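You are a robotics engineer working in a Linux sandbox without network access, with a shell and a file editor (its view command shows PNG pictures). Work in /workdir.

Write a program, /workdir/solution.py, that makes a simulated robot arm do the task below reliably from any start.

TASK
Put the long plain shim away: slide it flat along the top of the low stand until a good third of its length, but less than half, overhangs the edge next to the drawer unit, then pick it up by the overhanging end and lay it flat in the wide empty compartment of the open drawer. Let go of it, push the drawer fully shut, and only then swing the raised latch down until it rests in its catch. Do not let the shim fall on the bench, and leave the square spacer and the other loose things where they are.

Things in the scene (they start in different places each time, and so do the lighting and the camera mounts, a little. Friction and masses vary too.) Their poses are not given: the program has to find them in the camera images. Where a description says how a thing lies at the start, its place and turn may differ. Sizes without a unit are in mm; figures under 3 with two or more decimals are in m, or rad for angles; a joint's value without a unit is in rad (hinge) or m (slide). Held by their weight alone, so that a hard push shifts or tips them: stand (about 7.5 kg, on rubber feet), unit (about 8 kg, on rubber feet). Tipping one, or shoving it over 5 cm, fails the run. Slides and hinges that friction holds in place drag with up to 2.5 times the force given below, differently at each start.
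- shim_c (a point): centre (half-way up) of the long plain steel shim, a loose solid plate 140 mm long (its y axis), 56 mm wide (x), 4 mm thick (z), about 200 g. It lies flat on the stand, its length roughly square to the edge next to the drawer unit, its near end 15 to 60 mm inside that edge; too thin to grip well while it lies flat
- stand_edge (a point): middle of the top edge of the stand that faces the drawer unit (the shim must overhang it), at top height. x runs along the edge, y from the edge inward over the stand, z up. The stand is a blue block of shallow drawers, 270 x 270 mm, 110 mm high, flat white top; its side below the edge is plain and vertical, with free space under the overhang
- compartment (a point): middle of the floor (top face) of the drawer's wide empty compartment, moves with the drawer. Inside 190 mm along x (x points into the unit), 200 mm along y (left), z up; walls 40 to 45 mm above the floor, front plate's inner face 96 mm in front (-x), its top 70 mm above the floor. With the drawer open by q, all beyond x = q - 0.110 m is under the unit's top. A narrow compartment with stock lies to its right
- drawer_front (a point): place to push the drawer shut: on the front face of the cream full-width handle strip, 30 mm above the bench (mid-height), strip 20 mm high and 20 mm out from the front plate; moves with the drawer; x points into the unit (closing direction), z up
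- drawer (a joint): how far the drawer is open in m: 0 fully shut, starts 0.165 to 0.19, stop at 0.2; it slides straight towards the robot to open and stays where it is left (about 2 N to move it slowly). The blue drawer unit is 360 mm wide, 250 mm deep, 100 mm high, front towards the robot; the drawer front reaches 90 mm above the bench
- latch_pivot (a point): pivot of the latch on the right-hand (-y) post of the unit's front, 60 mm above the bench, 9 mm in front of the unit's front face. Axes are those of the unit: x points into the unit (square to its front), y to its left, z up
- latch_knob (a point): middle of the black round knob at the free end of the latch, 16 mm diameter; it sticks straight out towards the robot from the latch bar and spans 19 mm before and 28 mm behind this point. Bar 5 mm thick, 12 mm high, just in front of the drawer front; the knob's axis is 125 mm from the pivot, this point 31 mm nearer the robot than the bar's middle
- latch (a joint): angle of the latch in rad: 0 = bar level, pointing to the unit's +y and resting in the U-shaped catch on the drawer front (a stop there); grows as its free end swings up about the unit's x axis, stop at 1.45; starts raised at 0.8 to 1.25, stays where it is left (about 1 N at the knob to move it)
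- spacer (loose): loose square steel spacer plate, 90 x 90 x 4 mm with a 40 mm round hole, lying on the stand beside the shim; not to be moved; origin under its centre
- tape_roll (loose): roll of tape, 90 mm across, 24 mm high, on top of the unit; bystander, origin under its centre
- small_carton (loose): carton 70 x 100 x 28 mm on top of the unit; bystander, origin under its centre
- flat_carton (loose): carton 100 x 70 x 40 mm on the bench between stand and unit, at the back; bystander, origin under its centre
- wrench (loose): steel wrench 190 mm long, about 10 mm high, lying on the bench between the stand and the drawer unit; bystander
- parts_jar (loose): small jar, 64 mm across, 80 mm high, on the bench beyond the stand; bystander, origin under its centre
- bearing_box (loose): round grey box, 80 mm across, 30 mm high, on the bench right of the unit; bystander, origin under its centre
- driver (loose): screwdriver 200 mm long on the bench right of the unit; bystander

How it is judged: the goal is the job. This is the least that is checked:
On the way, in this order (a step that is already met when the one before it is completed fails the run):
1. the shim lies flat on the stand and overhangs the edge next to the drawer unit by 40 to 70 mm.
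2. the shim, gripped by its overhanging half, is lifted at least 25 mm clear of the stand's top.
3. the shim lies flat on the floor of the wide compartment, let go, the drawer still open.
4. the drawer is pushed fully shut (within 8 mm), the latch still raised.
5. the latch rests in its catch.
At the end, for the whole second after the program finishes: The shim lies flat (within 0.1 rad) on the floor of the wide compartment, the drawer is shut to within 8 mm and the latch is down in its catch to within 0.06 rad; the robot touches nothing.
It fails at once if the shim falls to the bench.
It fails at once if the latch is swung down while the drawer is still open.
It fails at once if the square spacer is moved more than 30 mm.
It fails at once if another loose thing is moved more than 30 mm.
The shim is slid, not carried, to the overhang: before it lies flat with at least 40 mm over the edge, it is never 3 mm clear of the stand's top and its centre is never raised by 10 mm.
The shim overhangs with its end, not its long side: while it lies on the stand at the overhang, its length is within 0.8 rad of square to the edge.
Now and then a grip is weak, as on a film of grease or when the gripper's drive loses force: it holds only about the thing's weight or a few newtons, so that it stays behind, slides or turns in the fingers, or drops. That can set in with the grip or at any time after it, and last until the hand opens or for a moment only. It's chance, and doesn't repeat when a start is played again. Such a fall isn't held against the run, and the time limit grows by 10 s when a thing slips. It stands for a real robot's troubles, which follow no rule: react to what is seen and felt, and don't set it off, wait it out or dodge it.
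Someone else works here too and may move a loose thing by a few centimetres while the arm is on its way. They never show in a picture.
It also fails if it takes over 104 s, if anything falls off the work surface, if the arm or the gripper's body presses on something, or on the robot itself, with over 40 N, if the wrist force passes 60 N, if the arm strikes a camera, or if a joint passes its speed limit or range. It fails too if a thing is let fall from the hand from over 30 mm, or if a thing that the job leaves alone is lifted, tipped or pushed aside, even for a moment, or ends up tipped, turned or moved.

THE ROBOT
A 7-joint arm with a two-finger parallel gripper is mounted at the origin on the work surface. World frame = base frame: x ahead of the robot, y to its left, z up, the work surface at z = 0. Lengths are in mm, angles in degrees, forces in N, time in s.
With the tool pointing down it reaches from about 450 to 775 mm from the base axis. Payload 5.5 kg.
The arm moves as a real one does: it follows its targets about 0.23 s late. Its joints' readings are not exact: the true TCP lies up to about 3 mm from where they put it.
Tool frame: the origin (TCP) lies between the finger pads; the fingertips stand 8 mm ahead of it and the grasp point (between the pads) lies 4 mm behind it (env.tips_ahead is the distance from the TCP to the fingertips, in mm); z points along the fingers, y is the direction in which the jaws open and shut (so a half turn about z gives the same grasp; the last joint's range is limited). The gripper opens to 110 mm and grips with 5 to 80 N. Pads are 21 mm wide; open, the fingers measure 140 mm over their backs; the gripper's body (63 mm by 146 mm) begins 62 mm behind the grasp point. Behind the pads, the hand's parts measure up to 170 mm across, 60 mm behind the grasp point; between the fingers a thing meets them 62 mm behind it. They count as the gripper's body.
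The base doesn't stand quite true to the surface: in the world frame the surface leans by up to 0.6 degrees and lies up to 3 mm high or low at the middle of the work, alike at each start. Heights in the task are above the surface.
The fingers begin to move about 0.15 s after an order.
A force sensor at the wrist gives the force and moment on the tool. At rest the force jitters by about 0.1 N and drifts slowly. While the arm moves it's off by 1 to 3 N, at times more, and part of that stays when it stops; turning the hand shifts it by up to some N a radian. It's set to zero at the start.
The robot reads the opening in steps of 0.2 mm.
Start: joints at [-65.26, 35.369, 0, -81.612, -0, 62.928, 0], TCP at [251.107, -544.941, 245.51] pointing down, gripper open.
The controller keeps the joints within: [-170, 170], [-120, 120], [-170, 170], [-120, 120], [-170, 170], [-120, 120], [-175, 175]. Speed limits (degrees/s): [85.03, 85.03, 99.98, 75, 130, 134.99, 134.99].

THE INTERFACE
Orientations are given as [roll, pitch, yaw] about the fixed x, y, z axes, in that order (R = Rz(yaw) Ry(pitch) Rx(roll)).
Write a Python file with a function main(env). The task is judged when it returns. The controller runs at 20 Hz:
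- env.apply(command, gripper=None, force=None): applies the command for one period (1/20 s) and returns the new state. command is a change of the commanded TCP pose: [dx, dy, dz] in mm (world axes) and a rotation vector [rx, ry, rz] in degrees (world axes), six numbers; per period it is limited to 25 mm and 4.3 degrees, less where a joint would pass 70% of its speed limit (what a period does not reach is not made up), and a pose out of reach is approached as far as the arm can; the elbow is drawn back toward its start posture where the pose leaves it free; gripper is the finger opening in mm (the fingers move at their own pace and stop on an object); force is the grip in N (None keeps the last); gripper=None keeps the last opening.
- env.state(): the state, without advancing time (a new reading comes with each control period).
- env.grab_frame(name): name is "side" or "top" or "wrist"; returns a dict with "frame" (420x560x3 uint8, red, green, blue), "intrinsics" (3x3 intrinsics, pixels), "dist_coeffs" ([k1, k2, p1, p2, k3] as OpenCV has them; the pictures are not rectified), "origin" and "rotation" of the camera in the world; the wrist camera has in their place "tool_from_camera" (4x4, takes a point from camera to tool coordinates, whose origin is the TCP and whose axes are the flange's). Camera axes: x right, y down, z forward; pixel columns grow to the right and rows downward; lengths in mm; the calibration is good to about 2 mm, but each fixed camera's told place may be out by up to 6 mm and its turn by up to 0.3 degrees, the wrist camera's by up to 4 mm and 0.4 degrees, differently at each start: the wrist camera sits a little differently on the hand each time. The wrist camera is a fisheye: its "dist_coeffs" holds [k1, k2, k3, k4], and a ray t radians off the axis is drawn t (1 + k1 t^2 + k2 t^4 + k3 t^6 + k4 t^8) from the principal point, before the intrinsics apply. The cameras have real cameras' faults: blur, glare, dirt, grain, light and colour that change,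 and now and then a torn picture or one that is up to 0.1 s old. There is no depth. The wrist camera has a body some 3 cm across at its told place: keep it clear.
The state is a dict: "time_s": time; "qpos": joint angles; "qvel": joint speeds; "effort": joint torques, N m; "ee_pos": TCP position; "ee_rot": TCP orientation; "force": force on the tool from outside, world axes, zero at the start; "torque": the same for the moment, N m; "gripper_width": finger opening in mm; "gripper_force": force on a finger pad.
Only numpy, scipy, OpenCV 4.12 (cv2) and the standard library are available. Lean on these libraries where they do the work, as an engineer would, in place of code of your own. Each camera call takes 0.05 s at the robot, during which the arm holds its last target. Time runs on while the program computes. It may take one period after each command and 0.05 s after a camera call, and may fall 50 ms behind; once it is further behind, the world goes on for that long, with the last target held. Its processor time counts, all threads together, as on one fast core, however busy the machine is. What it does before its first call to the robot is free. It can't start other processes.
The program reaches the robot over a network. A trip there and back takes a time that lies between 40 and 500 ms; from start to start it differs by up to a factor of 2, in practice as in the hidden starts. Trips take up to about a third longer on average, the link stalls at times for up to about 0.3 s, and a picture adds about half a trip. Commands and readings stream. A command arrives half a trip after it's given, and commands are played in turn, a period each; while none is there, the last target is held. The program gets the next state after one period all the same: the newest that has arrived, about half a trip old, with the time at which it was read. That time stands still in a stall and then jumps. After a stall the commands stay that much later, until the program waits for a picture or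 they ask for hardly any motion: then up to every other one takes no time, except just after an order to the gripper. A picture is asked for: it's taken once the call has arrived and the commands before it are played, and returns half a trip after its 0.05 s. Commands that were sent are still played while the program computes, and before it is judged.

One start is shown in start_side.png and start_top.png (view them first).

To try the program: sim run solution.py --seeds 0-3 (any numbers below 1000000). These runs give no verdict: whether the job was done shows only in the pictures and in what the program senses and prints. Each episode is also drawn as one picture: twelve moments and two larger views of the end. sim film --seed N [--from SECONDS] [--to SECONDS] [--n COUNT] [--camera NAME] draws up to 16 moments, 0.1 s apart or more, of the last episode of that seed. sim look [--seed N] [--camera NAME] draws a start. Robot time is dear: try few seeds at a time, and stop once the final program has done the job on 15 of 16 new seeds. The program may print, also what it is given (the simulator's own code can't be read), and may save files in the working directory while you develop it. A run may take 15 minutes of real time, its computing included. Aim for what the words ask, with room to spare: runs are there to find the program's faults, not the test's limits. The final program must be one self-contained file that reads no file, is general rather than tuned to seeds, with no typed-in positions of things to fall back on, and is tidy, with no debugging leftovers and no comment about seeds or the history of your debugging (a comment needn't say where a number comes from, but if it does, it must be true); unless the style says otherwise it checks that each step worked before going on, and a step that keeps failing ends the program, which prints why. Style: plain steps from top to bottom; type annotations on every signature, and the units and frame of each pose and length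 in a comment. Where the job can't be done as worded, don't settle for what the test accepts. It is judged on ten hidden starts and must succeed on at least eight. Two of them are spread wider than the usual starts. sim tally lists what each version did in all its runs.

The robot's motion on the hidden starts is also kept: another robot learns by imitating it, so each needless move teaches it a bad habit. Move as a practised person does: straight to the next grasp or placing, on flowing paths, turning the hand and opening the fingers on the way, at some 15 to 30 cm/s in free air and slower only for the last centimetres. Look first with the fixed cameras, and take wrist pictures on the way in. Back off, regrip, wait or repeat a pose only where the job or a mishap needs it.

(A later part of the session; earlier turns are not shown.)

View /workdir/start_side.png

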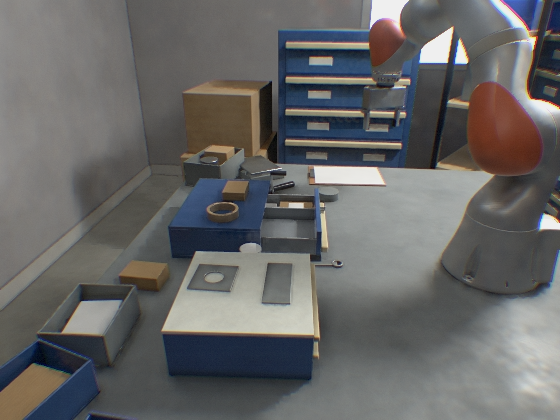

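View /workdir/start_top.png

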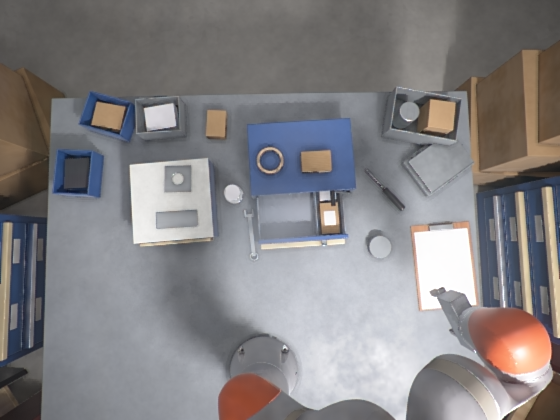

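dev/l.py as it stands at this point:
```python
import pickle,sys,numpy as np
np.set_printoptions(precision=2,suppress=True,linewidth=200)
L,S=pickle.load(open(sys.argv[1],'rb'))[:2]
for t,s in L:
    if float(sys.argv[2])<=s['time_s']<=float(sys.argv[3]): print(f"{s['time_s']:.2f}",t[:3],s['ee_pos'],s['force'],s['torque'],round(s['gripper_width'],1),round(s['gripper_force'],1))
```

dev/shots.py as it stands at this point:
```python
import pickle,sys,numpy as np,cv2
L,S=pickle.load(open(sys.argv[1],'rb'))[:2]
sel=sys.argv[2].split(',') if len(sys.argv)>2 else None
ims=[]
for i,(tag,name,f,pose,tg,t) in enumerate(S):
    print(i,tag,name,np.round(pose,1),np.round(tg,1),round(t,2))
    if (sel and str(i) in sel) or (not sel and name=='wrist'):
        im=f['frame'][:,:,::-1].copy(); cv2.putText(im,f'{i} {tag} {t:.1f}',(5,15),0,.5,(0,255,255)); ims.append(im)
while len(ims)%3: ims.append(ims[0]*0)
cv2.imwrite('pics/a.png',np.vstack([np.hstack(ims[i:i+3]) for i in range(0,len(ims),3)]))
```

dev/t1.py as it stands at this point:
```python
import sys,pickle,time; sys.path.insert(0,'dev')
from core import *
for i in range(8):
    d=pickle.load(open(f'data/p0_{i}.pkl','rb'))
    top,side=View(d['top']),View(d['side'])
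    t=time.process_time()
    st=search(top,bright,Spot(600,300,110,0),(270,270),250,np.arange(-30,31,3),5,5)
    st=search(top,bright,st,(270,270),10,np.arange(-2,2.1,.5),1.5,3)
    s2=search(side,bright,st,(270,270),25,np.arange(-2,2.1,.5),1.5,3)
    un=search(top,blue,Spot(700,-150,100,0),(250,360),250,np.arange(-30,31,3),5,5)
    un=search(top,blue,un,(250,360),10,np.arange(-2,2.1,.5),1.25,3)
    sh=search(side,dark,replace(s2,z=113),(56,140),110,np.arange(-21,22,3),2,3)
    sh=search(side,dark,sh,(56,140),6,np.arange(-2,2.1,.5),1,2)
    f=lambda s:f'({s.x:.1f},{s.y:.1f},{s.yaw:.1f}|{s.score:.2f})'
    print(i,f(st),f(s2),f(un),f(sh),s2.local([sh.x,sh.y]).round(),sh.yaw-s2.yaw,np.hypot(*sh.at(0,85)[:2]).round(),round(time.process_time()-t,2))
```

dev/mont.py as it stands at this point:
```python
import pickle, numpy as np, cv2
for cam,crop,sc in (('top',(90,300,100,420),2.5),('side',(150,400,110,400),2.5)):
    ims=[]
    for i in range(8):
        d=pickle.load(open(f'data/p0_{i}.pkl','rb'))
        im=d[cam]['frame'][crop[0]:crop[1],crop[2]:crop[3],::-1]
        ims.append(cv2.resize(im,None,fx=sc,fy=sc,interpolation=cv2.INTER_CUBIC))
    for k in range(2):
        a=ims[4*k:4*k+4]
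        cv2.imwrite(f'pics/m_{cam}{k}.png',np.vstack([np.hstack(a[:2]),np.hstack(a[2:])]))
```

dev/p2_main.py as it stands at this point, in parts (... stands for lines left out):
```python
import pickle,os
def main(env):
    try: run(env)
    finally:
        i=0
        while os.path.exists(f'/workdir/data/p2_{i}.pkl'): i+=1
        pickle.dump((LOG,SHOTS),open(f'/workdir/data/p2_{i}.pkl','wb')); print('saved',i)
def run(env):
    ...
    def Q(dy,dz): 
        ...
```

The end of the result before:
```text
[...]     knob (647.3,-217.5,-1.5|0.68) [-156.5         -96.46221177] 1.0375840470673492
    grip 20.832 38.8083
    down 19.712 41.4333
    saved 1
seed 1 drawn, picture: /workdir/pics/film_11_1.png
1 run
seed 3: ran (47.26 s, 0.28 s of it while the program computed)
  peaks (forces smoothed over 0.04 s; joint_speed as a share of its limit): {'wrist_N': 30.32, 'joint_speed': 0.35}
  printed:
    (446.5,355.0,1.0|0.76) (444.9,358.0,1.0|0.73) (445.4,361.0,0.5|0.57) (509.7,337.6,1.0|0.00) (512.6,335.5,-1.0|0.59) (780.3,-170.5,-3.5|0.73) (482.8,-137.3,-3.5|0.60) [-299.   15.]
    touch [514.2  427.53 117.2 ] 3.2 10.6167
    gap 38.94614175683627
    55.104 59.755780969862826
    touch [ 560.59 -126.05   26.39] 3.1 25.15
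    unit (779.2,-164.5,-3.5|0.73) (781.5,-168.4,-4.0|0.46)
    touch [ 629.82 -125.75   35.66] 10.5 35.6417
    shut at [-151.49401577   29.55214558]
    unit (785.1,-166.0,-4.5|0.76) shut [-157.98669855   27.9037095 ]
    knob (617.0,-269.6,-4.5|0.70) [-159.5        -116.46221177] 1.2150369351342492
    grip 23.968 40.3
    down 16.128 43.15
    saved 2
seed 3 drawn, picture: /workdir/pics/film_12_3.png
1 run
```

```bash
cd /workdir; python dev/l.py data/p2_2.pkl 39.3 45 | awk 'NR%2==0'; python dev/l.py data/p2_1.pkl 38.3 42 | awk 'NR%3==0';  python dev/l.py data/p2_1.pkl 14.6 22 | awk 'NR%3==0'; python dev/shots.py data/p2_1.pkl >/dev/null; cp pics/a.png pics/b.png; python dev/shots.py data/p2_2.pkl > /dev/null
```

View /workdir/pics/a.png

View /workdir/pics/b.png

```text
39.40 [ 606.51 -268.73  175.79] [ 605.89 -265.53  204.16] [-0.27 -0.35  0.31] [-0.02  0.    0.  ] 50.0 0.0
39.49 [ 606.51 -268.73  175.67] [ 606.23 -267.19  196.73] [-0.16  0.41 -0.52] [-0.01  0.    0.  ] 50.0 0.0
39.60 [ 606.51 -268.73  175.67] [ 606.39 -268.1   188.47] [-0.36  0.1  -0.89] [-0. -0.  0.] 50.0 0.0
39.68 [ 606.51 -268.73  175.67] [ 606.45 -268.4   183.36] [-0.61  0.21 -0.03] [0. 0. 0.] 50.0 0.0
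39.78 [ 606.51 -268.73  175.67] [ 606.47 -268.56  179.37] [-0.42 -0.12 -0.66] [ 0.    0.01 -0.  ] 50.0 0.0
39.90 [ 606.51 -268.73  175.67] [ 606.48 -268.64  177.14] [-0.5   0.06 -0.28] [ 0.    0.01 -0.  ] 50.0 0.0
39.98 [ 606.51 -268.73  175.67] [ 606.51 -268.66  176.49] [-0.26 -0.1  -0.03] [-0.    0.    0.01] 50.0 0.0
40.09 [ 606.51 -268.73  175.67] [ 606.48 -268.72  175.98] [-0.33 -0.1  -0.04] [0. 0. 0.] 50.0 0.0
40.19 [ 606.51 -268.73  175.67] [ 606.48 -268.77  175.83] [-0.51 -0.03  0.09] [ 0.    0.01 -0.  ] 50.0 0.0
40.26 [ 606.51 -268.73  175.67] [ 606.5  -268.72  175.75] [-0.29  0.11  0.01] [-0.  0. -0.] 38.5 0.0
40.37 [ 606.53 -268.54  175.58] [ 606.51 -268.75  175.71] [-0.5  -0.12  0.1 ] [-0.02  0.    0.01] 15.7 8.0
40.46 [ 606.75 -265.67  174.12] [ 606.49 -268.76  175.72] [-0.38 -0.2   0.3 ] [-0.03  0.03  0.01] 15.7 8.0
40.58 [ 607.36 -257.99  169.94] [ 606.49 -268.77  175.7 ] [-0.6  -0.33  0.27] [-0.04  0.04  0.01] 15.7 8.0
40.65 [ 608.14 -248.04  163.74] [ 606.47 -268.78  175.69] [-0.69 -0.42  0.54] [-0.08  0.06  0.  ] 15.7 8.0
40.80 [ 608.9  -238.48  156.58] [ 606.57 -267.76  175.22] [-1.81 -0.61  4.26] [-0.14  0.29  0.  ] 15.7 8.0
40.90 [ 609.59 -229.58  148.6 ] [ 606.8  -264.39  173.48] [-3.54  0.12  6.69] [0.07 0.58 0.01] 15.7 8.0
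40.97 [ 610.24 -221.42  139.87] [ 607.07 -260.36  171.23] [-4.4   1.52  8.5 ] [0.34 0.9  0.02] 15.7 8.0
41.08 [ 610.82 -214.04  130.47] [ 607.83 -251.12  165.58] [-7.15  4.77  8.97] [0.79 1.22 0.04] 15.7 8.0
41.18 [ 611.33 -207.5   120.45] [ 608.39 -243.2   159.89] [-6.9   4.37  8.77] [0.84 1.38 0.04] 15.7 8.0
41.28 [ 611.78 -201.85  109.91] [ 608.96 -235.1   153.11] [-8.03  4.31  8.66] [0.91 1.54 0.04] 15.7 8.0
41.40 [ 612.15 -197.11   98.92] [ 609.6  -225.81  143.82] [-9.56  3.52  6.61] [0.86 1.68 0.06] 15.7 8.0
41.49 [ 612.45 -193.34   87.57] [ 610.08 -218.88  135.68] [-10.03   3.51   4.85] [0.7  1.78 0.06] 15.7 8.0
41.60 [ 612.67 -190.54   75.93] [ 610.56 -211.49  125.25] [-9.04  3.41  3.78] [0.45 1.88 0.05] 15.7 8.0
41.69 [ 612.81 -188.72   64.16] [ 610.96 -206.01  115.9 ] [-10.88   1.28   2.11] [0.2  1.82 0.05] 15.7 8.0
41.79 [ 612.88 -187.82   53.53] [ 611.51 -200.85  105.35] [-8.25  0.18  2.02] [-0.01  1.54  0.02] 15.7 8.0
41.88 [ 612.9  -187.55   46.62] [ 611.85 -196.86   95.22] [-7.3  -1.05  2.22] [-0.14  1.29  0.  ] 15.7 8.0
41.98 [ 612.91 -187.52   43.98] [ 612.2  -193.72   84.97] [-5.2  -0.65  1.74] [-0.34  1.05 -0.02] 15.7 8.0
42.10 [ 612.91 -187.52   43.51] [ 612.42 -190.76   71.14] [-5.77 -2.22  1.49] [-0.62  1.11 -0.05] 15.7 8.0
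42.18 [ 612.91 -187.52   43.5 ] [ 612.41 -189.72   62.46] [-5.91 -6.5  -0.14] [-1.33  1.11 -0.04] 15.7 8.0
42.30 [ 612.91 -187.52   43.5 ] [ 612.56 -189.26   53.2 ] [ -5.19 -12.03  16.09] [-2.39  0.92 -0.03] 15.7 8.0
42.37 [ 612.91 -187.52   43.5 ] [ 612.98 -189.24   50.08] [ -3.95 -14.    16.15] [-2.77  0.61 -0.02] 15.7 8.0
42.50 [ 612.91 -187.52   43.5 ] [ 613.2  -189.21   46.36] [ -2.56 -15.93  16.04] [-3.03  0.38  0.  ] 15.9 8.0
42.58 [ 612.91 -187.52   43.5 ] [ 613.24 -189.15   45.39] [ -2.35 -15.6   16.1 ] [-3.02  0.36 -0.01] 15.9 8.0
42.69 [ 612.91 -187.52   43.5 ] [ 613.24 -189.16   44.71] [ -2.41 -15.67  16.07] [-3.    0.38 -0.01] 15.9 8.0
42.78 [ 612.91 -187.52   43.5 ] [ 613.27 -189.12   44.51] [ -2.79 -15.58  18.2 ] [-3.02  0.46 -0.01] 15.9 8.0
42.89 [ 612.91 -187.52   43.5 ] [ 613.3  -189.12   44.42] [ -2.83 -15.55  18.58] [-3.01  0.46 -0.  ] 15.9 8.0
43.00 [ 612.91 -187.52   43.5 ] [ 613.3  -189.12   44.33] [ -2.51 -15.65  17.42] [-3.01  0.4  -0.01] 16.1 8.0
43.08 [ 612.91 -187.52   43.5 ] [ 613.29 -189.14   44.33] [ -2.52 -15.59  17.65] [-3.02  0.41 -0.01] 16.1 8.0
43.58 [ 612.91 -187.52   43.5 ] [ 613.28 -189.13   44.31] [ -2.54 -15.67  17.96] [-3.01  0.42 -0.  ] 16.1 8.0
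43.67 [ 612.91 -187.52   43.5 ] [ 613.32 -189.16   44.33] [ -2.63 -15.72  17.89] [-3.01  0.42 -0.01] 16.1 8.0
43.77 [ 612.91 -187.52   43.5 ] [ 613.3  -189.16   44.33] [ -2.62 -15.62  17.86] [-3.01  0.42 -0.  ] 16.1 8.0
43.88 [ 612.91 -187.52   43.77] [ 613.3  -189.1    44.31] [-0.66 -8.16  8.12] [-1.22  0.11 -0.  ] 16.6 2.8
43.98 [ 612.91 -187.52   47.8 ] [ 612.89 -187.59   43.54] [-0.26  0.21 -0.01] [ 0.02  0.01 -0.  ] 36.3 0.0
44.08 [ 612.91 -187.52   58.77] [ 612.87 -187.56   43.49] [-0.26 -0.03  0.07] [0.   0.01 0.  ] 39.4 0.0
44.17 [ 612.91 -187.52   73.5 ] [ 612.84 -187.52   43.58] [-0.29  0.01 -0.17] [ 0.    0.01 -0.  ] 39.9 0.0
44.27 [ 612.91 -187.52   88.5 ] [ 612.82 -187.53   44.56] [-0.22  0.16 -0.83] [0.   0.01 0.01] 40.1 0.0
44.38 [ 612.91 -187.52  103.5 ] [ 612.77 -187.48   49.81] [ 0.29  0.14 -1.01] [0. 0. 0.] 40.1 0.0
44.48 [ 612.91 -187.52  117.42] [ 612.86 -187.51   59.02] [ 0.47  0.23 -1.17] [ 0. -0. -0.] 40.1 0.0
44.56 [ 612.91 -187.52  126.08] [ 612.95 -187.54   68.  ] [-0.54  0.09 -0.73] [0.01 0.01 0.  ] 40.1 0.0
44.67 [ 612.91 -187.52  128.41] [ 613.04 -187.59   83.76] [-0.25 -0.34 -0.95] [ 0.  0. -0.] 40.1 0.0
44.76 [ 612.91 -187.52  128.5 ] [ 613.15 -187.62   95.6 ] [-0.45 -0.82  0.35] [ 0. -0. -0.] 40.1 0.0
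44.88 [ 612.91 -187.52  128.5 ] [ 613.17 -187.64  110.57] [ 0.11 -0.36  0.84] [0. 0. 0.] 40.1 0.0
44.98 [ 612.91 -187.52  128.5 ] [ 613.14 -187.61  120.01] [-0.18  0.02  0.94] [ 0.01  0.   -0.  ] 40.1 0.0
38.43 [ 633.83 -217.13  166.15] [ 633.8  -217.19  167.05] [0.46 0.97 0.25] [ 0.01  0.   -0.01] 50.0 0.0
38.57 [ 633.83 -217.13  166.15] [ 633.82 -217.15  166.45] [0.63 0.7  0.15] [ 0.    0.   -0.02] 50.0 0.0
38.73 [ 633.83 -217.13  166.15] [ 633.84 -217.15  166.24] [0.57 0.84 0.29] [ 0.01 -0.   -0.01] 45.2 0.0
38.88 [ 633.83 -216.95  166.02] [ 633.77 -217.29  166.16] [ 0.44 -0.34 -0.34] [-0.3   0.02 -0.03] 15.7 8.0
38.92 [ 633.98 -211.43  161.77] [ 633.79 -217.27  166.15] [ 0.31 -0.32 -0.38] [-0.29  0.02 -0.02] 15.7 8.0
39.17 [ 634.31 -198.8   150.75] [ 633.78 -217.28  166.15] [ 0.2  -0.63  0.4 ] [-0.36  0.07 -0.02] 15.7 8.0
39.32 [ 634.62 -186.77  137.43] [ 633.78 -217.23  166.1 ] [-0.12 -1.07  0.95] [-0.45  0.11 -0.03] 15.7 8.0
39.46 [ 634.89 -176.55  122.67] [ 633.83 -216.37  165.49] [-1.03 -0.57  2.48] [-0.42  0.27 -0.03] 15.7 8.0
39.61 [ 635.11 -168.27  106.75] [ 633.92 -210.75  161.02] [-2.46  0.56  4.96] [-0.07  0.68 -0.02] 15.7 8.0
39.75 [ 635.27 -162.06   89.9 ] [ 634.14 -201.08  152.3 ] [-4.7   2.53  5.34] [ 0.15  1.01 -0.  ] 15.7 8.0
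39.85 [ 635.37 -157.99   72.42] [ 634.3  -193.56  144.37] [-6.38  1.47  3.92] [0.02 1.15 0.  ] 15.7 8.0
40.07 [ 635.42 -156.08   55.35] [ 634.72 -178.7   124.21] [-4.58 -1.18  1.39] [-0.38  0.93 -0.03] 15.7 8.0
40.23 [ 635.43 -155.7    45.44] [ 635.02 -169.92  107.71] [-3.29  0.77  1.76] [-0.42  0.77 -0.05] 15.7 8.0
40.38 [ 635.43 -155.69   43.54] [ 635.14 -163.44   90.1 ] [-3.87 -3.09  1.71] [-0.88  0.84 -0.07] 15.7 8.0
40.52 [ 635.43 -155.69   43.5 ] [ 635.17 -160.02   73.85] [ -4.2  -10.67  -0.61] [-2.37  0.9  -0.06] 15.7 8.0
40.68 [ 635.43 -155.69   43.5 ] [ 635.43 -158.38   58.03] [ -2.09 -15.57  13.52] [-3.21  0.48 -0.04] 17.2 8.0
40.82 [ 635.43 -155.69   43.5 ] [ 635.82 -157.66   50.01] [ -0.22 -14.83  14.29] [-3.1   0.14 -0.03] 18.8 8.0
40.96 [ 635.43 -155.69   43.5 ] [ 635.83 -157.39   46.15] [ -0.18 -14.94  14.6 ] [-3.05  0.1  -0.03] 19.5 8.0
41.12 [ 635.43 -155.69   43.5 ] [ 635.83 -157.29   44.74] [ -0.03 -14.99  14.66] [-3.03  0.1  -0.03] 19.7 8.0
41.27 [ 635.43 -155.69   43.5 ] [ 635.87 -157.27   44.39] [ -0.44 -14.98  15.93] [-3.04  0.15 -0.03] 19.7 8.0
41.43 [ 635.43 -155.69   43.5 ] [ 635.91 -157.28   44.32] [ -0.7  -14.93  15.75] [-3.04  0.17 -0.04] 19.7 8.0
42.00 [ 635.43 -155.69   43.5 ] [ 635.91 -157.27   44.28] [ -0.84 -15.06  16.43] [-3.04  0.21 -0.03] 19.7 8.0
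14.75 [398.63 212.47 114.86] [398.69 212.69 129.38] [ 0.16 -0.19 -0.23] [0.01 0.   0.  ] 75.9 0.0
14.91 [398.63 212.47 114.86] [398.67 212.51 120.68] [-0.14 -0.12 -0.18] [0.   0.01 0.01] 75.9 0.0
15.06 [398.63 212.47 114.86] [398.6  212.47 116.71] [-0.1   0.08 -0.05] [0.01 0.   0.  ] 75.9 0.0
15.19 [398.63 212.47 114.86] [398.62 212.44 115.49] [-0.34 -0.31 -0.08] [0.   0.01 0.  ] 75.9 0.0
15.36 [398.63 212.47 114.86] [398.64 212.45 115.03] [-0.16 -0.19  0.01] [0.   0.01 0.  ] 75.9 0.0
15.49 [398.63 212.47 114.86] [398.62 212.44 114.91] [ 0.1  -0.12  0.01] [-0.    0.01 -0.01] 55.1 59.7
15.64 [398.63 212.47 114.86] [398.62 212.47 114.91] [-0.31 -0.31  1.05] [-0.02  0.04 -0.01] 55.1 59.7
15.81 [398.63 212.47 115.85] [398.62 212.44 114.89] [-0.27 -0.23  1.3 ] [-0.03  0.05 -0.  ] 55.1 59.7
15.93 [398.63 212.47 125.04] [398.66 212.45 114.9 ] [-0.37 -0.34  1.3 ] [-0.03  0.04 -0.  ] 55.1 59.7
16.09 [398.63 212.47 139.78] [398.59 212.42 115.19] [-0.38 -0.36 -2.19] [-0.02 -0.01 -0.01] 55.1 59.7
16.25 [398.63 212.47 150.74] [398.5  212.4  119.47] [-0.36  0.21 -3.45] [-0.08 -0.    0.  ] 55.1 59.7
16.39 [398.63 212.47 152.86] [398.6  212.43 129.05] [ 0.1   0.23 -2.46] [-0.08 -0.    0.01] 55.1 59.7
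16.54 [398.63 212.47 152.86] [398.67 212.5  140.64] [-0.62 -0.25 -1.99] [-0.07  0.01  0.  ] 55.1 59.7
16.70 [398.63 212.47 152.86] [398.67 212.47 148.56] [-0.25  0.   -1.62] [-0.07 -0.    0.01] 55.1 59.7
17.52 [399.67 210.78 152.81] [398.56 212.41 152.81] [-0.2  -0.07 -2.29] [-0.07 -0.    0.  ] 55.1 59.7
17.66 [409.33 195.14 152.42] [398.58 212.41 152.81] [-0.3  -0.06 -2.39] [-0.07  0.    0.01] 55.1 59.7
17.83 [424.9  169.94 151.77] [398.72 212.21 152.82] [-0.57  0.57 -2.23] [-0.04  0.02  0.01] 55.1 59.7
17.98 [440.66 144.42 151.12] [401.24 208.19 152.73] [-1.15  1.39 -2.08] [0.03 0.06 0.01] 55.1 59.7
18.13 [456.43 118.91 150.47] [411.01 192.85 152.31] [-0.71  1.43 -2.2 ] [-0.01  0.03 -0.  ] 55.1 59.7
18.26 [472.19  93.39 149.82] [422.34 174.99 151.87] [ 0.32  0.82 -1.57] [-0.05  0.01 -0.  ] 55.1 59.7
18.43 [487.95  67.87 149.17] [439.16 148.11 151.18] [-0.26  0.24 -1.8 ] [-0.06  0.    0.01] 55.1 59.7
18.58 [503.72  42.36 148.51] [455.65 121.59 150.52] [-1.02  0.4  -2.35] [-0.07 -0.    0.  ] 55.1 59.7
18.70 [519.48  16.84 147.86] [467.83 101.86 149.98] [-0.12 -0.81 -1.72] [-0.07  0.    0.  ] 55.1 59.7
18.88 [535.25  -8.67 147.21] [487.13  70.74 149.22] [-0.49 -0.31 -1.12] [-0.07 -0.    0.  ] 55.1 59.7
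19.02 [551.01 -34.19 146.56] [501.98  46.69 148.59] [-0.49  0.27 -1.94] [-0.08  0.    0.  ] 55.1 59.7
19.16 [566.77 -59.71 145.91] [516.02  23.99 148.03] [-1.41 -1.26 -2.7 ] [-0.07  0.01  0.  ] 55.1 59.7
19.34 [581.66 -83.8  145.29] [535.3   -7.2  147.24] [-0.71 -0.08 -2.68] [-0.07  0.01  0.  ] 55.1 59.7
19.48 [588.44 -94.77 145.01] [550.19 -31.35 146.61] [-1.03 -0.58 -2.37] [-0.07  0.    0.  ] 55.1 59.7
19.62 [588.79 -95.34 145.  ] [564.17 -53.92 146.07] [-1.12 -0.2  -1.87] [-0.09 -0.01  0.  ] 55.1 59.7
19.78 [588.79 -95.34 145.  ] [578.9  -78.33 145.46] [ 1.53 -2.72 -1.76] [-0.17 -0.06  0.  ] 55.1 59.7
19.93 [588.79 -95.34 145.  ] [585.5  -89.71 145.06] [ 0.   -1.11 -2.44] [-0.15 -0.04 -0.  ] 55.1 59.7
20.05 [588.79 -95.34 145.  ] [587.44 -93.18 144.96] [-0.42 -0.3  -2.23] [-0.11 -0.02  0.  ] 55.1 59.7
20.62 [588.79 -95.34 141.56] [588.71 -95.31 144.95] [-0.44 -0.07 -2.29] [-0.08  0.    0.  ] 55.1 59.7
20.77 [588.79 -95.34 127.  ] [588.76 -95.34 144.93] [-0.32 -0.03 -2.14] [-0.07 -0.    0.01] 55.1 59.7
20.90 [588.79 -95.34 109.  ] [588.75 -95.34 144.06] [-0.57 -0.74 -1.82] [-0.08  0.    0.  ] 55.1 59.7
21.05 [588.79 -95.34  91.  ] [588.86 -95.39 137.76] [-0.27 -0.14 -1.25] [-0.07  0.01  0.  ] 55.1 59.7
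21.21 [588.79 -95.34  73.  ] [588.9  -95.39 123.62] [-0.82  0.1  -2.31] [-0.07 -0.    0.01] 55.1 59.7
21.36 [588.79 -95.34  55.  ] [588.91 -95.38 106.99] [-0.28 -0.34 -2.21] [-0.07 -0.    0.01] 55.1 59.7
21.49 [588.79 -95.34  38.32] [588.93 -95.38  91.35] [-0.53 -0.4  -2.7 ] [-0.07  0.    0.  ] 55.1 59.7
21.67 [588.79 -95.34  31.56] [588.96 -95.4   70.53] [-0.11  0.01 -1.67] [-0.07  0.    0.  ] 55.1 59.7
21.80 [588.79 -95.34  31.36] [588.95 -95.39  55.1 ] [ 0.12  0.33 -1.76] [-0.07 -0.01  0.  ] 55.1 59.7
21.98 [588.79 -95.34  31.36] [588.74 -95.36  39.61] [-0.66 -0.6  -3.29] [-0.08  0.    0.  ] 55.1 59.7
```

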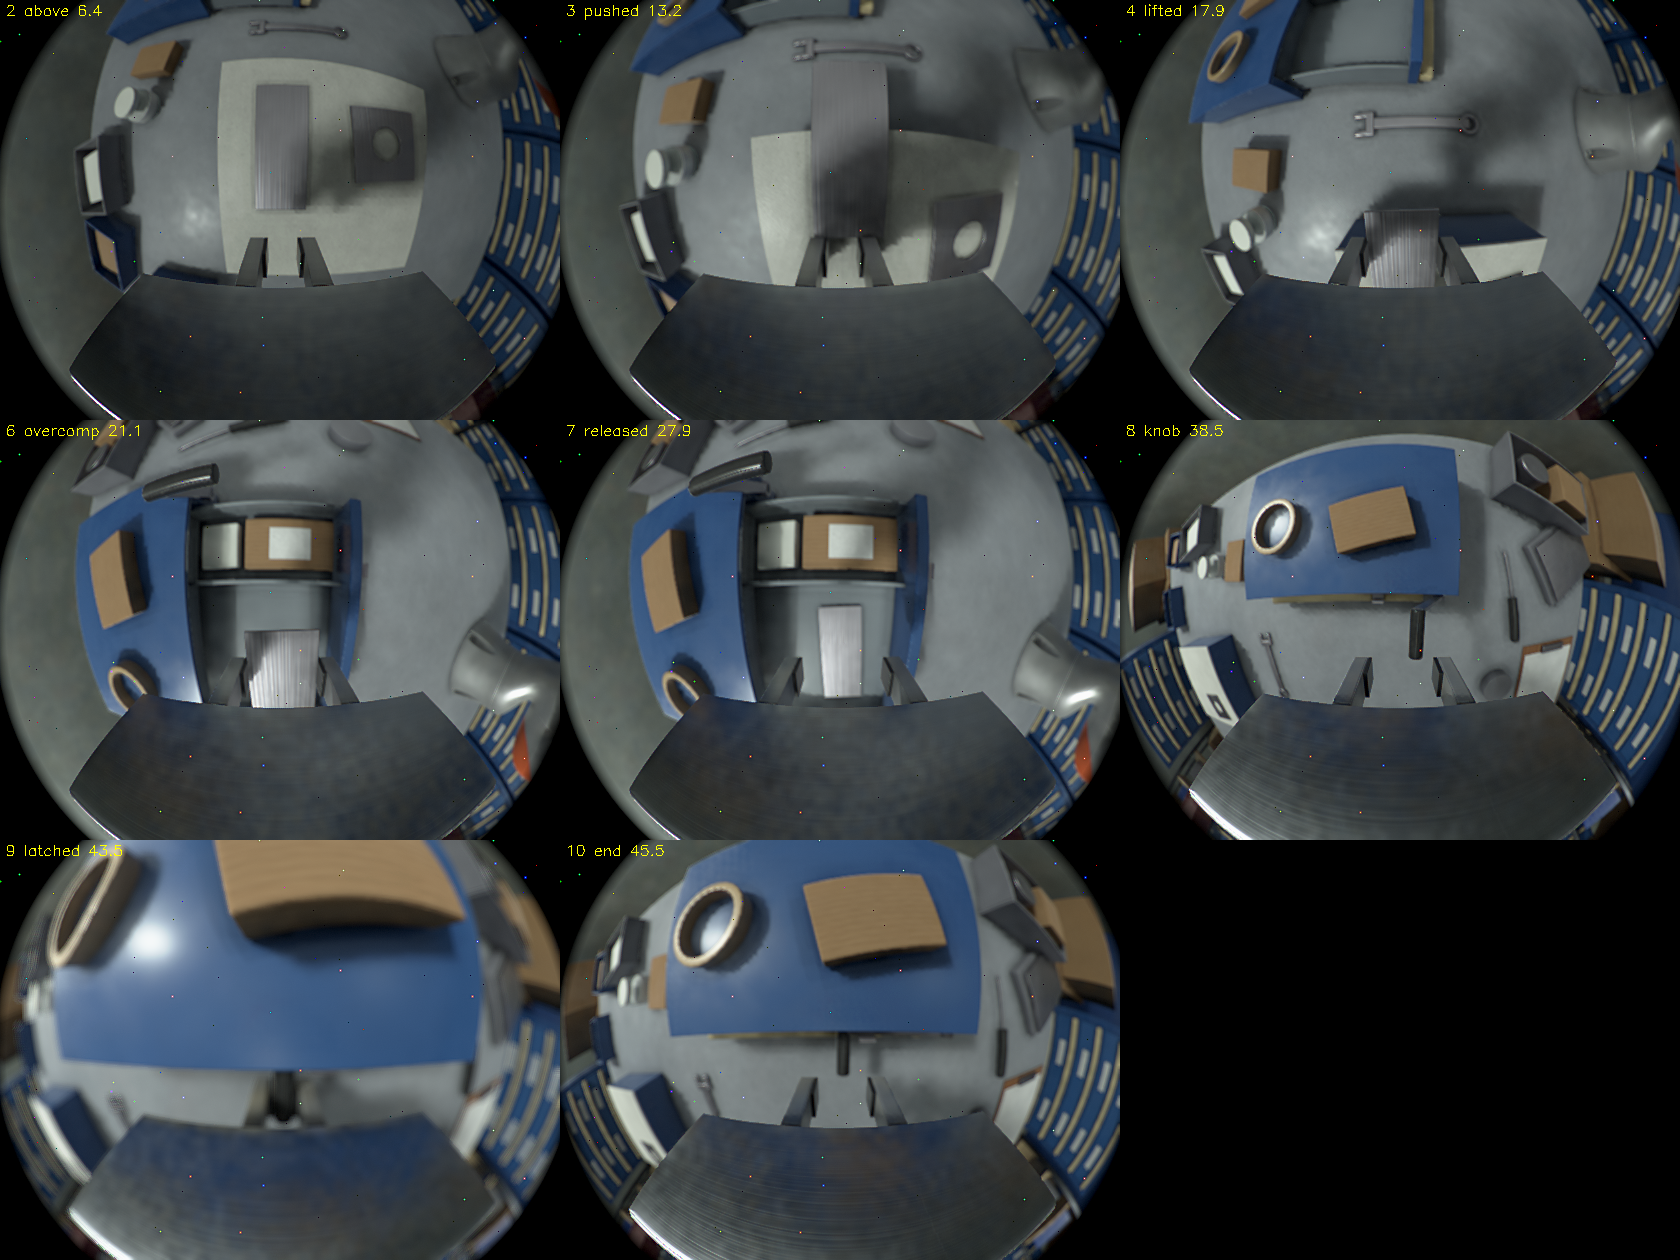

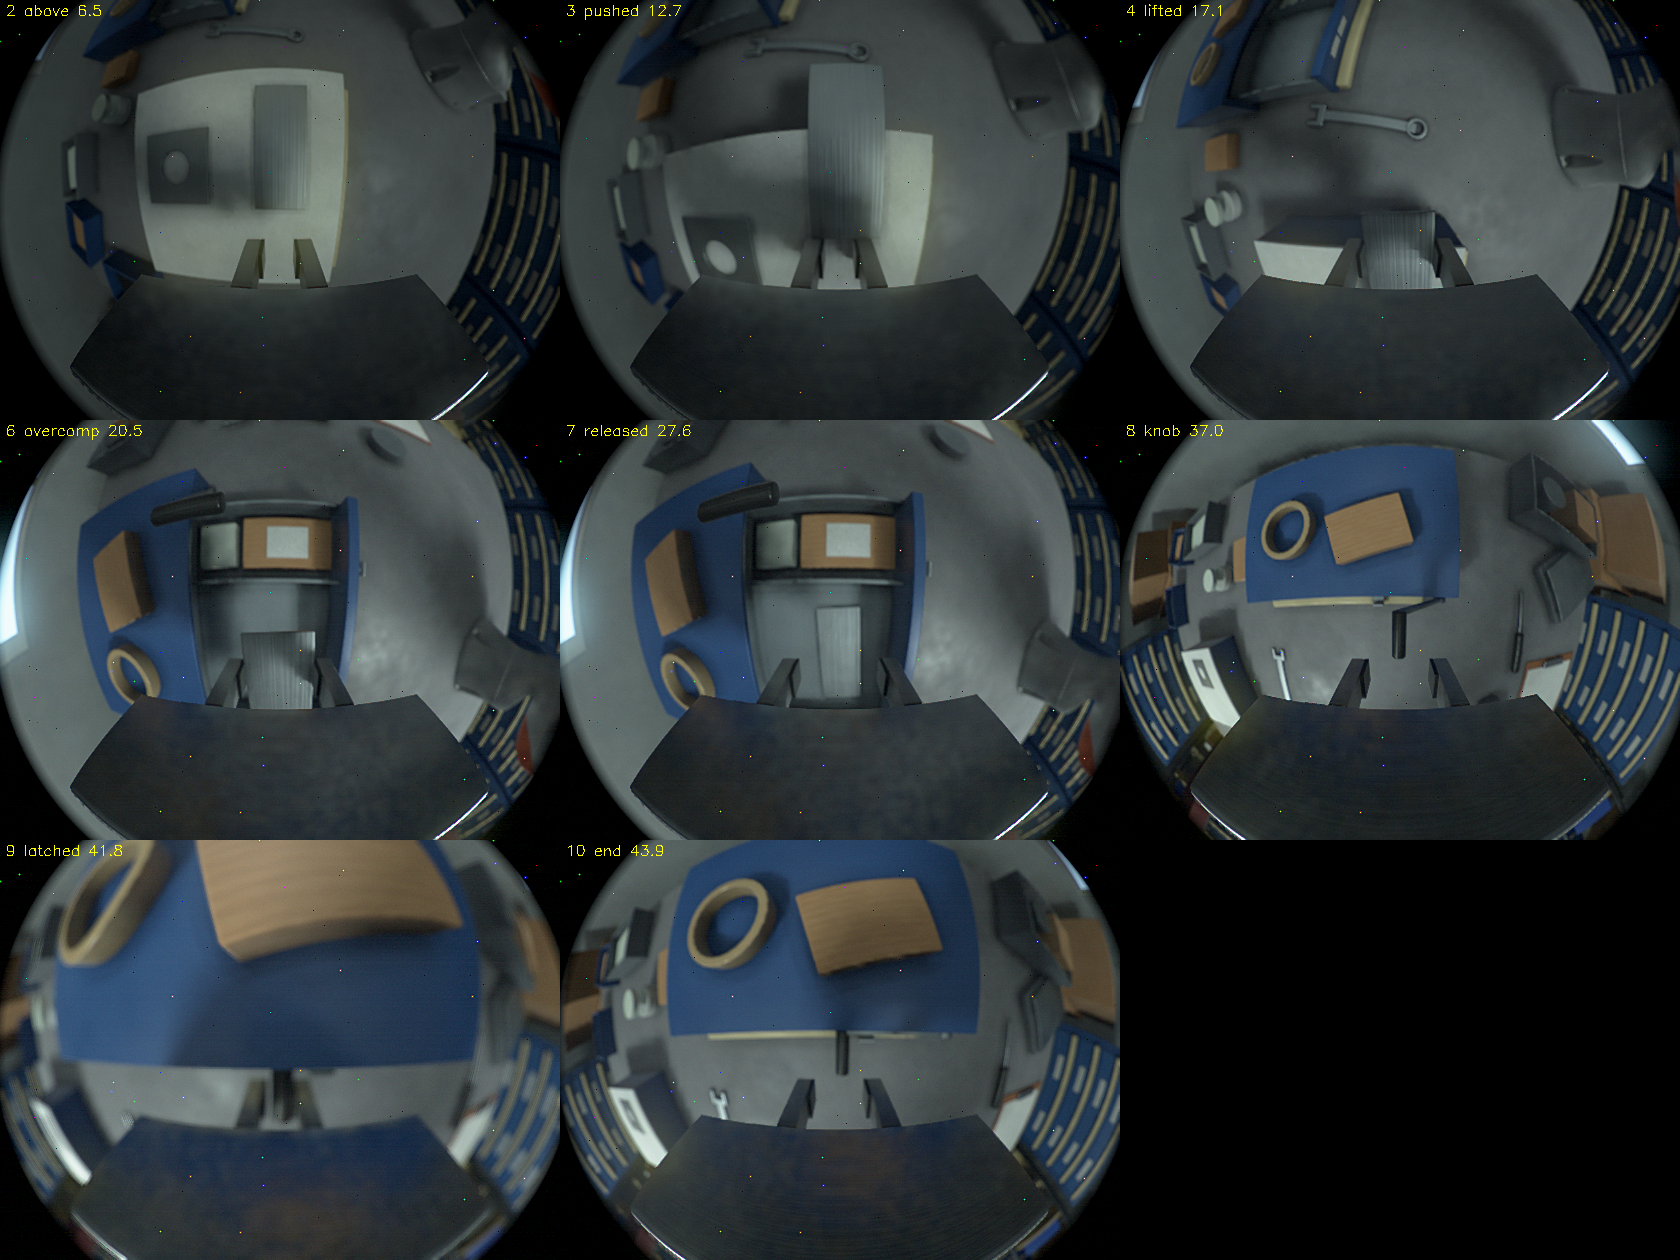

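```bash
cd /workdir; cat > dev/fitplane.py <<'E'
import numpy as np
D=np.array([[641.9,287.7,116.62-118],[378.7,419.5,117.93-118],[514.2,427.5,117.27-118],[538.7,-186.5,26.45-28],[588.7,-95.4,26.34-28],[560.6,-126,26.44-28]])
A=np.c_[np.ones(len(D)),D[:,:2]]; c=np.linalg.lstsq(A,D[:,2],rcond=None)[0]; print(c,A@c-D[:,2])
E
python dev/fitplane.py
cat > solution.py <<'E'
"""Slide the shim over the stand's edge, lay it in the drawer, shut the drawer and latch it.

Lengths are in mm, angles in degrees, forces in N, moments in N mm and times in s.
Places are in the world frame unless a comment names another; a height is measured from the bench.
"""
from __future__ import annotations

from collections.abc import Callable, Sequence
from dataclasses import dataclass
from typing import Any

import cv2
import numpy as np
from scipy.spatial.transform import Rotation

cv2.setNumThreads(1)

Array = np.ndarray
Size = tuple[float, float]        # a rectangle's extent along its own x and y, mm
Shade = Callable[[Array], Array]  # turns a colour picture into one in which a thing is bright
Leg = tuple[Array, float]         # a hand pose (see Spot.hand) and the speed towards it, mm/s

# The robot and its cell.
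PERIOD = 0.05                     # s
SHOULDER = np.array([0.0, 0.0, 360.0])  # mm, world
UPPER_ARM, FOREARM = 420.0, 400.0  # mm
WRIST_TO_TIPS = 283.5             # mm along the fingers
WRIST_RANGE = (422.0, 785.0)      # mm from the shoulder, within which the elbow moves freely
BENCH = (1.0, -0.0045, 0.0012)    # world z = a + b x + c y in mm, as felt with the fingertips
FINGER_HALF = 10.0                # mm, half a finger's width along tool x
FINGER_THICK = 15.0               # mm along tool y
BODY_HALF = 73.0                  # mm, half the gripper's body along tool y
FAST, BRISK, SLOW = 270.0, 160.0, 50.0  # mm/s
ELBOW_RATE, TURN_RATE = 46.0, 78.0      # degrees/s
KNOCK = 28.0                      # N, more than any step of the job needs
TRIES = 4

# The stand's frame: middle of its top, -y towards the drawer unit.
STAND: Size = (270.0, 270.0)
STAND_TOP = 110.0                 # mm, height
# The shim's frame: its middle, -y towards the end that is gripped.
SHIM: Size = (56.0, 140.0)
SHIM_THICK = 4.0                  # mm
OVERHANG = 57.0                   # mm beyond the stand's edge
OVERHANG_OK = (49.0, 66.0)        # mm
HOLD = 34.0                       # mm from the shim's middle to the pads' middle
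BITE = 3.0                        # mm by which the fingertips reach below the shim
SHIM_WEIGHT = 2.0                 # N
SHIM_GRIP = 22.0                  # N
# The unit's frame: middle of its top, x into the unit, y to its left.
UNIT: Size = (250.0, 360.0)
UNIT_TOP = 100.0                  # mm, height
FACE = -UNIT[0] / 2               # mm, x of the unit's front face
PLATE: Size = (12.0, 308.0)       # the drawer's front plate from above
PLATE_Y, PLATE_TOP = 14.0, 90.0   # mm, y of its middle and its height
HANDLE_OUT = 20.0                 # mm by which the handle strip stands out from the plate
PUSH_Y, PUSH_HEIGHT = 40.0, 28.0  # mm, where the fingertips push the handle strip
BAY_Y, BAY_WIDTH = 61.0, 200.0    # mm, middle and width of the wide compartment along y
FLOOR, WALL_TOP = 20.0, 65.0      # mm, heights of its floor and walls
PIVOT_Y, PIVOT_HEIGHT = -162.0, 60.0  # mm, the latch's pivot
LATCH_ARM = 125.0                 # mm from the pivot to the knob's axis
KNOB: Size = (47.0, 16.0)
KNOB_X = FACE - 35.5              # mm, x of the knob's middle
KNOB_GRIP = 7.0                   # N, light enough for the knob to turn and slide in the pads


class Failure(Exception):
    """The job cannot be finished; the message says why."""


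# ---------------------------------------------------------------- geometry

def bench_z(x: float, y: float) -> float:
    """World z of the bench under a world point, mm."""
    return BENCH[0] + BENCH[1] * x + BENCH[2] * y


def transform(origin: Sequence[float], angles: Sequence[float]) -> Array:
    """4x4 transform from an origin (mm) and roll, pitch and yaw (degrees)."""
    matrix = np.eye(4)
    matrix[:3, :3] = Rotation.from_euler("xyz", angles, degrees=True).as_matrix()
    matrix[:3, 3] = origin
    return matrix


@dataclass(frozen=True)
class Spot:
    """A level frame: origin in world mm, yaw in degrees, and how well it was seen (0 to 1)."""
    x: float
    y: float
    yaw: float
    score: float = 0.0

    def at(self, x: float, y: float, turn: float = 0.0, score: float = 0.0) -> Spot:
        """The frame at (x, y) mm in this one, turned by `turn` degrees."""
        c, s = np.cos(np.radians(self.yaw)), np.sin(np.radians(self.yaw))
        return Spot(self.x + c * x - s * y, self.y + s * x + c * y, self.yaw + turn, score)

    def local(self, other: Spot) -> tuple[float, float, float]:
        """Another frame's x, y (mm) and turn (degrees) in this one."""
        offset = Spot(0.0, 0.0, -self.yaw).at(other.x - self.x, other.y - self.y)
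        return offset.x, offset.y, other.yaw - self.yaw

    def plane(self, height: float) -> Array:
        """This frame at a height (mm), as a 4x4 transform to the world."""
        return transform([self.x, self.y, bench_z(self.x, self.y) + height], [0, 0, self.yaw])

    def hand(self, x: float, y: float, height: float, turn: float = 90.0) -> Array:
        """Hand pose with the fingertips at (x, y) mm in this frame: [world x, y, height, yaw].

        At a turn of 90 degrees the jaws lie along this frame's x and the camera is on its -y side.
        """
        tips = self.at(x, y, turn)
        return np.array([tips.x, tips.y, height, tips.yaw])


# ---------------------------------------------------------------- seeing

@dataclass
class View:
    """A picture with its lens and the camera's pose (4x4, camera to world, mm)."""
    shot: dict[str, Any]
    pose: Array

    def flatten(self, plane: Array, nx: int, ny: int, pitch: float) -> Array:
        """Log colours on a plane (4x4 to world), nx and ny cells of `pitch` mm either way."""
        cells = np.array([[pitch, 0, -nx * pitch], [0, pitch, -ny * pitch], [0, 0, 1]])
        rays = (np.linalg.inv(self.pose) @ plane)[:3, [0, 1, 3]] @ cells
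        lens = cv2.fisheye if "tool_from_camera" in self.shot else cv2
        u, v = lens.initUndistortRectifyMap(
            self.shot["intrinsics"], np.asarray(self.shot["dist_coeffs"], float),
            np.linalg.inv(rays), np.eye(3), (2 * nx + 1, 2 * ny + 1), cv2.CV_32FC1)
        flat = cv2.remap(self.shot["frame"], u, v, cv2.INTER_LINEAR, borderMode=cv2.BORDER_REPLICATE)
        return cv2.log(flat.astype(np.float32) + 20)


def white(colours: Array) -> Array:
    return cv2.transform(colours, np.full((1, 3), 1 / 3))


def blue(colours: Array) -> Array:
    return colours[..., 2] - colours[..., 0]


def edges(colours: Array, shade: Shade | None) -> tuple[Array, Array]:
    """Edge strengths across x and y: signed in a shade, or of any change in colour without one."""
    if shade is not None:
        smooth = cv2.GaussianBlur(shade(colours), (0, 0), 1.6)
        gx, gy = cv2.Sobel(smooth, -1, 1, 0), cv2.Sobel(smooth, -1, 0, 1)
        scale = cv2.magnitude(gx, gy) + 0.2
        return gx / scale, gy / scale
    gx = white(np.abs(cv2.Sobel(cv2.GaussianBlur(colours, (5, 13), 0), -1, 1, 0)))
    gy = white(np.abs(cv2.Sobel(cv2.GaussianBlur(colours, (13, 5), 0), -1, 0, 1)))
    scale = gx + gy + 3 * np.median(gy[::3, ::3]) + 0.02
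    return (gx - gy / 2) / scale, (gy - gx / 2) / scale


def match(view: View, plane: Array, size: Size, shade: Shade | None, reach: Size,
          pitch: float) -> tuple[float, float, float]:
    """Score and shift (mm, in the plane) of the best rectangular outline within `reach` mm."""
    hx, hy = (round(side / 2 / pitch) for side in size)
    nx, ny = (round(way / pitch) for way in reach)
    cx, cy = hx + nx + 6, hy + ny + 6
    gx, gy = edges(view.flatten(plane, cx, cy, pitch), shade)
    gx, gy = cv2.blur(gx, (1, 2 * hy - 1)), cv2.blur(gy, (2 * hx - 1, 1))
    far = 1 if shade is None else -1
    total = np.zeros((2 * ny + 1, 2 * nx + 1), np.float32)
    for strength, sign, i, j in ((gx, 1, -hx, 0), (gx, far, hx, 0), (gy, 1, 0, -hy), (gy, far, 0, hy)):
        side = sign * strength[cy + j - ny:cy + j + ny + 1, cx + i - nx:cx + i + nx + 1]
        total += np.sqrt(np.maximum(side, 0)) / 4  # the root favours outlines with all four sides
    _, best, _, (i, j) = cv2.minMaxLoc(total)
    return best ** 2, (i - nx) * pitch, (j - ny) * pitch


def find(view: View, guess: Spot, height: float, size: Size, shade: Shade | None, reach: float,
         turn: float) -> Spot:
    """Find a level rectangle at a height (mm), within `reach` mm and `turn` degrees of a guess."""
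    coarse, fine = (2.0, 1.0) if shade is None else (4.0, 1.25)  # mm per cell
    for pitch, step in ((coarse, 3.0), (fine, 0.5)):
        found = []
        for angle in np.arange(-(turn // step), turn // step + 1) * step:
            trial = guess.at(0, 0, angle)
            score, x, y = match(view, trial.plane(height), size, shade, (reach, reach), pitch)
            found.append(trial.at(x, y, score=score))
        guess, reach, turn = max(found, key=lambda spot: spot.score), 2 * coarse + 1, 2.0
    return guess


def knob_place(angle: float) -> tuple[float, float]:
    """The knob's y (unit frame) and height in mm at a latch angle in degrees."""
    return (PIVOT_Y + LATCH_ARM * np.cos(np.radians(angle)),
            PIVOT_HEIGHT + LATCH_ARM * np.sin(np.radians(angle)))


def find_latch(view: View, unit: Spot, lowest: float) -> tuple[float, float]:
    """Score and angle (degrees, `lowest` or more) at which the knob's outline fits best."""
    found = []
    for angle in np.arange(lowest, 84.0, 0.75):
        y, height = knob_place(angle)
        plane = unit.at(KNOB_X, y).plane(height)
        _, across, up, _ = np.linalg.inv(plane) @ view.pose[:, 3]
        facing = plane @ transform([0, 0, 0], [-np.degrees(np.arctan2(across, up)), 0, 0])
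        found.append((match(view, facing, KNOB, None, (6, 0), 0.8)[0], angle))
    return max(found)
E
cat > dev/t4.py <<'E'
import sys,pickle,time; sys.path.insert(0,'.')
from solution import *
def V(f,pose=None):
    return View(f,transform(pose[:3],pose[3:])@f['tool_from_camera'] if 'tool_from_camera' in f else transform(f['origin'],f['rotation']))
F=lambda s:f'({s.x:.1f},{s.y:.1f},{s.yaw:.1f}|{s.score:.2f})'
def fixed(top,side):
    st=find(top,Spot(600,300,0),110,STAND,white,260,30); un=find(top,Spot(700,-150,0),100,UNIT,blue,260,30)
    s2=find(side,st,110,STAND,white,25,3); sh=find(side,s2,113,SHIM,None,110,30); sht=find(top,st,113,SHIM,None,110,30)
    pl=match(top,un.at(FACE-172,PLATE_Y).plane(90),PLATE,blue,(30,4),1)
    return st,un,s2,sh,sht,pl
for i in range(8):
    d=pickle.load(open(f'data/p0_{i}.pkl','rb')); t=time.process_time()
    st,un,s2,sh,sht,pl=fixed(V(d['top']),V(d['side']))
    print(i,F(st),F(un),F(s2),F(sh),F(sht),np.round(pl,2),round(time.process_time()-t,2))
for i in range(3):
    L,S=pickle.load(open(f'data/p2_{i}.pkl','rb')); W={s[0]:V(s[2],s[3]) for s in S if s[1]=='wrist'}; P={s[0]:s[3] for s in S}
    st,un,s2,sh,sht,pl=fixed(V(S[0][2]),V(S[1][2])); t=time.process_time()
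    for h in (-4,-2,0,2,4): print(h,F(find(W['above'],st,110+h,STAND,white,20,0)),F(find(W['released'],un,100+h,UNIT,blue,20,0)))
    print('shim',F(sh),F(find(W['above'],sh,113,SHIM,None,60,24)))
    p=P['pushed']; e=Spot(p[0],p[1],p[5]-90).at(0,-80); print('pushed',F(e),F(find(W['pushed'],e,113,SHIM,None,12,6)))
    p=P['released']; e=Spot(p[0],p[1],p[5]-90).at(0,35); print('released',F(e),F(find(W['released'],e,23,SHIM,None,40,21)), 'neg',F(find(W['overcomp'],e,23,SHIM,None,40,21)))
    u=find(W['released'],un,100,UNIT,blue,20,0); t=time.process_time()
    print('latch',find_latch(W['released'],u,40),time.process_time()-t,find_latch(V(S[0][2]),un,40),find_latch(W['knob'],find(W['knob'],un,100,UNIT,blue,20,0),0), 'end' in W and find_latch(W['end'],find(W['end'],un,100,UNIT,blue,20,0),0))
E
python dev/t4.py
```

```text
[ 1.04552577 -0.00438108  0.00123308] [-0.03193447 -0.02631272  0.04991499  0.00546561  0.00874522 -0.00587863]
0 (557.9,244.1,-7.0|0.65) (767.8,-197.3,2.5|0.66) (551.6,247.7,-6.5|0.70) (615.9,200.6,-13.0|0.82) (626.3,193.4,-13.5|0.60) [ 0.6 -7.  -1. ] 0.18
1 (591.7,247.1,-5.5|0.73) (813.4,-131.0,-5.0|0.68) (591.2,255.2,-5.5|0.77) (651.4,224.9,-10.5|0.81) (655.3,213.7,-10.5|0.58) [ 0.6  6.  -1. ] 0.13
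2 (446.8,356.0,1.0|0.72) (780.5,-171.5,-3.5|0.67) (445.5,357.2,1.0|0.68) (510.0,330.3,1.5|0.81) (508.2,333.1,1.5|0.74) [ 0.62 -3.    1.  ] 0.11
3 (438.5,379.6,6.0|0.47) (800.0,-119.2,-1.0|0.66) (440.9,371.7,6.5|0.80) (383.7,326.0,6.5|0.85) (526.4,318.2,14.0|0.32) [ 0.58  3.   -2.  ] 0.13
4 (545.2,355.3,-6.0|0.76) (763.5,-209.4,-4.0|0.64) (548.3,360.3,-5.5|0.76) (487.0,340.0,-6.0|0.75) (483.7,334.6,-6.0|0.79) [ 0.58 11.   -1.  ] 0.11
5 (500.9,401.3,-3.5|0.43) (732.2,-200.1,-5.5|0.67) (499.4,401.4,-3.0|0.52) (561.7,381.8,-6.5|0.81) (564.2,383.0,-7.0|0.41) [ 0.6  3.  -2. ] 0.14
6 (454.3,351.8,-1.5|0.72) (750.4,-205.9,-2.0|0.67) (456.9,357.0,-2.0|0.75) (515.2,337.0,3.0|0.82) (512.8,334.3,3.0|0.76) [ 0.6 -8.  -3. ] 0.11
7 (493.3,250.8,-3.5|0.77) (760.5,-158.8,4.0|0.65) (497.4,253.3,-3.5|0.72) (434.0,226.3,-6.5|0.81) (428.0,225.0,-6.5|0.73) [ 0.61 -3.    0.  ] 0.13
-4 (552.6,246.2,-8.0|0.36) (771.9,-203.4,0.5|0.33)
-2 (552.6,246.2,-7.5|0.50) (768.1,-198.5,2.0|0.39)
0 (552.9,246.0,-7.0|0.57) (765.4,-198.9,2.5|0.45)
2 (552.9,246.0,-7.0|0.60) (763.9,-198.9,2.5|0.47)
4 (554.1,245.8,-7.0|0.57) (762.6,-196.5,1.5|0.48)
shim (615.9,200.6,-13.0|0.82) (659.4,234.6,-8.0|0.33)
pushed (596.7,119.1,-15.0|0.00) (595.7,119.3,-16.0|0.54)
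released (537.2,-151.6,2.5|0.00) (537.0,-147.6,2.0|0.76) neg (565.7,-106.0,11.0|0.25)
latch (0.2893447148183128, np.float64(40.75)) 0.014421775000000192 (0.4788575266446493, np.float64(41.5)) (0.3282045041305679, np.float64(60.0)) False
-4 (445.6,375.0,5.5|0.52) (811.8,-129.0,-1.5|0.41)
-2 (445.6,375.0,6.0|0.65) (809.3,-128.9,-1.0|0.47)
0 (445.6,375.0,6.0|0.71) (807.8,-130.1,-1.0|0.48)
2 (444.3,374.9,5.5|0.73) (806.8,-125.1,-2.5|0.45)
4 (443.1,374.5,5.5|0.71) (805.3,-125.1,-2.5|0.45)
shim (383.7,326.0,6.5|0.85) (386.5,327.3,5.5|0.67)
pushed (395.2,247.9,5.5|0.00) (393.2,247.7,6.0|0.51)
released (589.4,-60.4,-1.0|0.00) (591.3,-57.3,1.5|0.76) neg (615.0,-19.3,0.5|0.53)
latch (0.25923168760540705, np.float64(57.25)) 0.014573786000000144 (0.4603053861240056, np.float64(49.75)) (0.3030212834185022, np.float64(66.75)) (0.2747909749302977, np.float64(6.75))
-4 (445.2,361.2,0.5|0.37) (786.3,-170.1,-3.5|0.29)
-2 (445.4,361.2,0.5|0.49) (784.7,-171.2,-3.5|0.36)
0 (445.4,361.2,0.5|0.55) (783.2,-172.4,-3.5|0.38)
2 (445.4,361.2,0.5|0.56) (782.2,-167.3,-4.0|0.39)
4 (446.6,361.5,0.5|0.52) (780.6,-168.5,-4.0|0.41)
shim (510.0,330.3,1.5|0.81) (510.1,334.3,0.0|0.60)
pushed (511.0,240.3,-1.0|0.00) (506.2,237.1,0.5|0.41)
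released (562.8,-91.2,-3.5|0.00) (562.8,-89.2,-1.5|0.83) neg (590.2,-53.4,-2.5|0.64)
latch (0.2908729974138282, np.float64(66.25)) 0.015549786000000232 (0.35482386696372714, np.float64(52.75)) (0.34233147223689286, np.float64(69.0)) (0.5036376949249188, np.float64(6.0))
```

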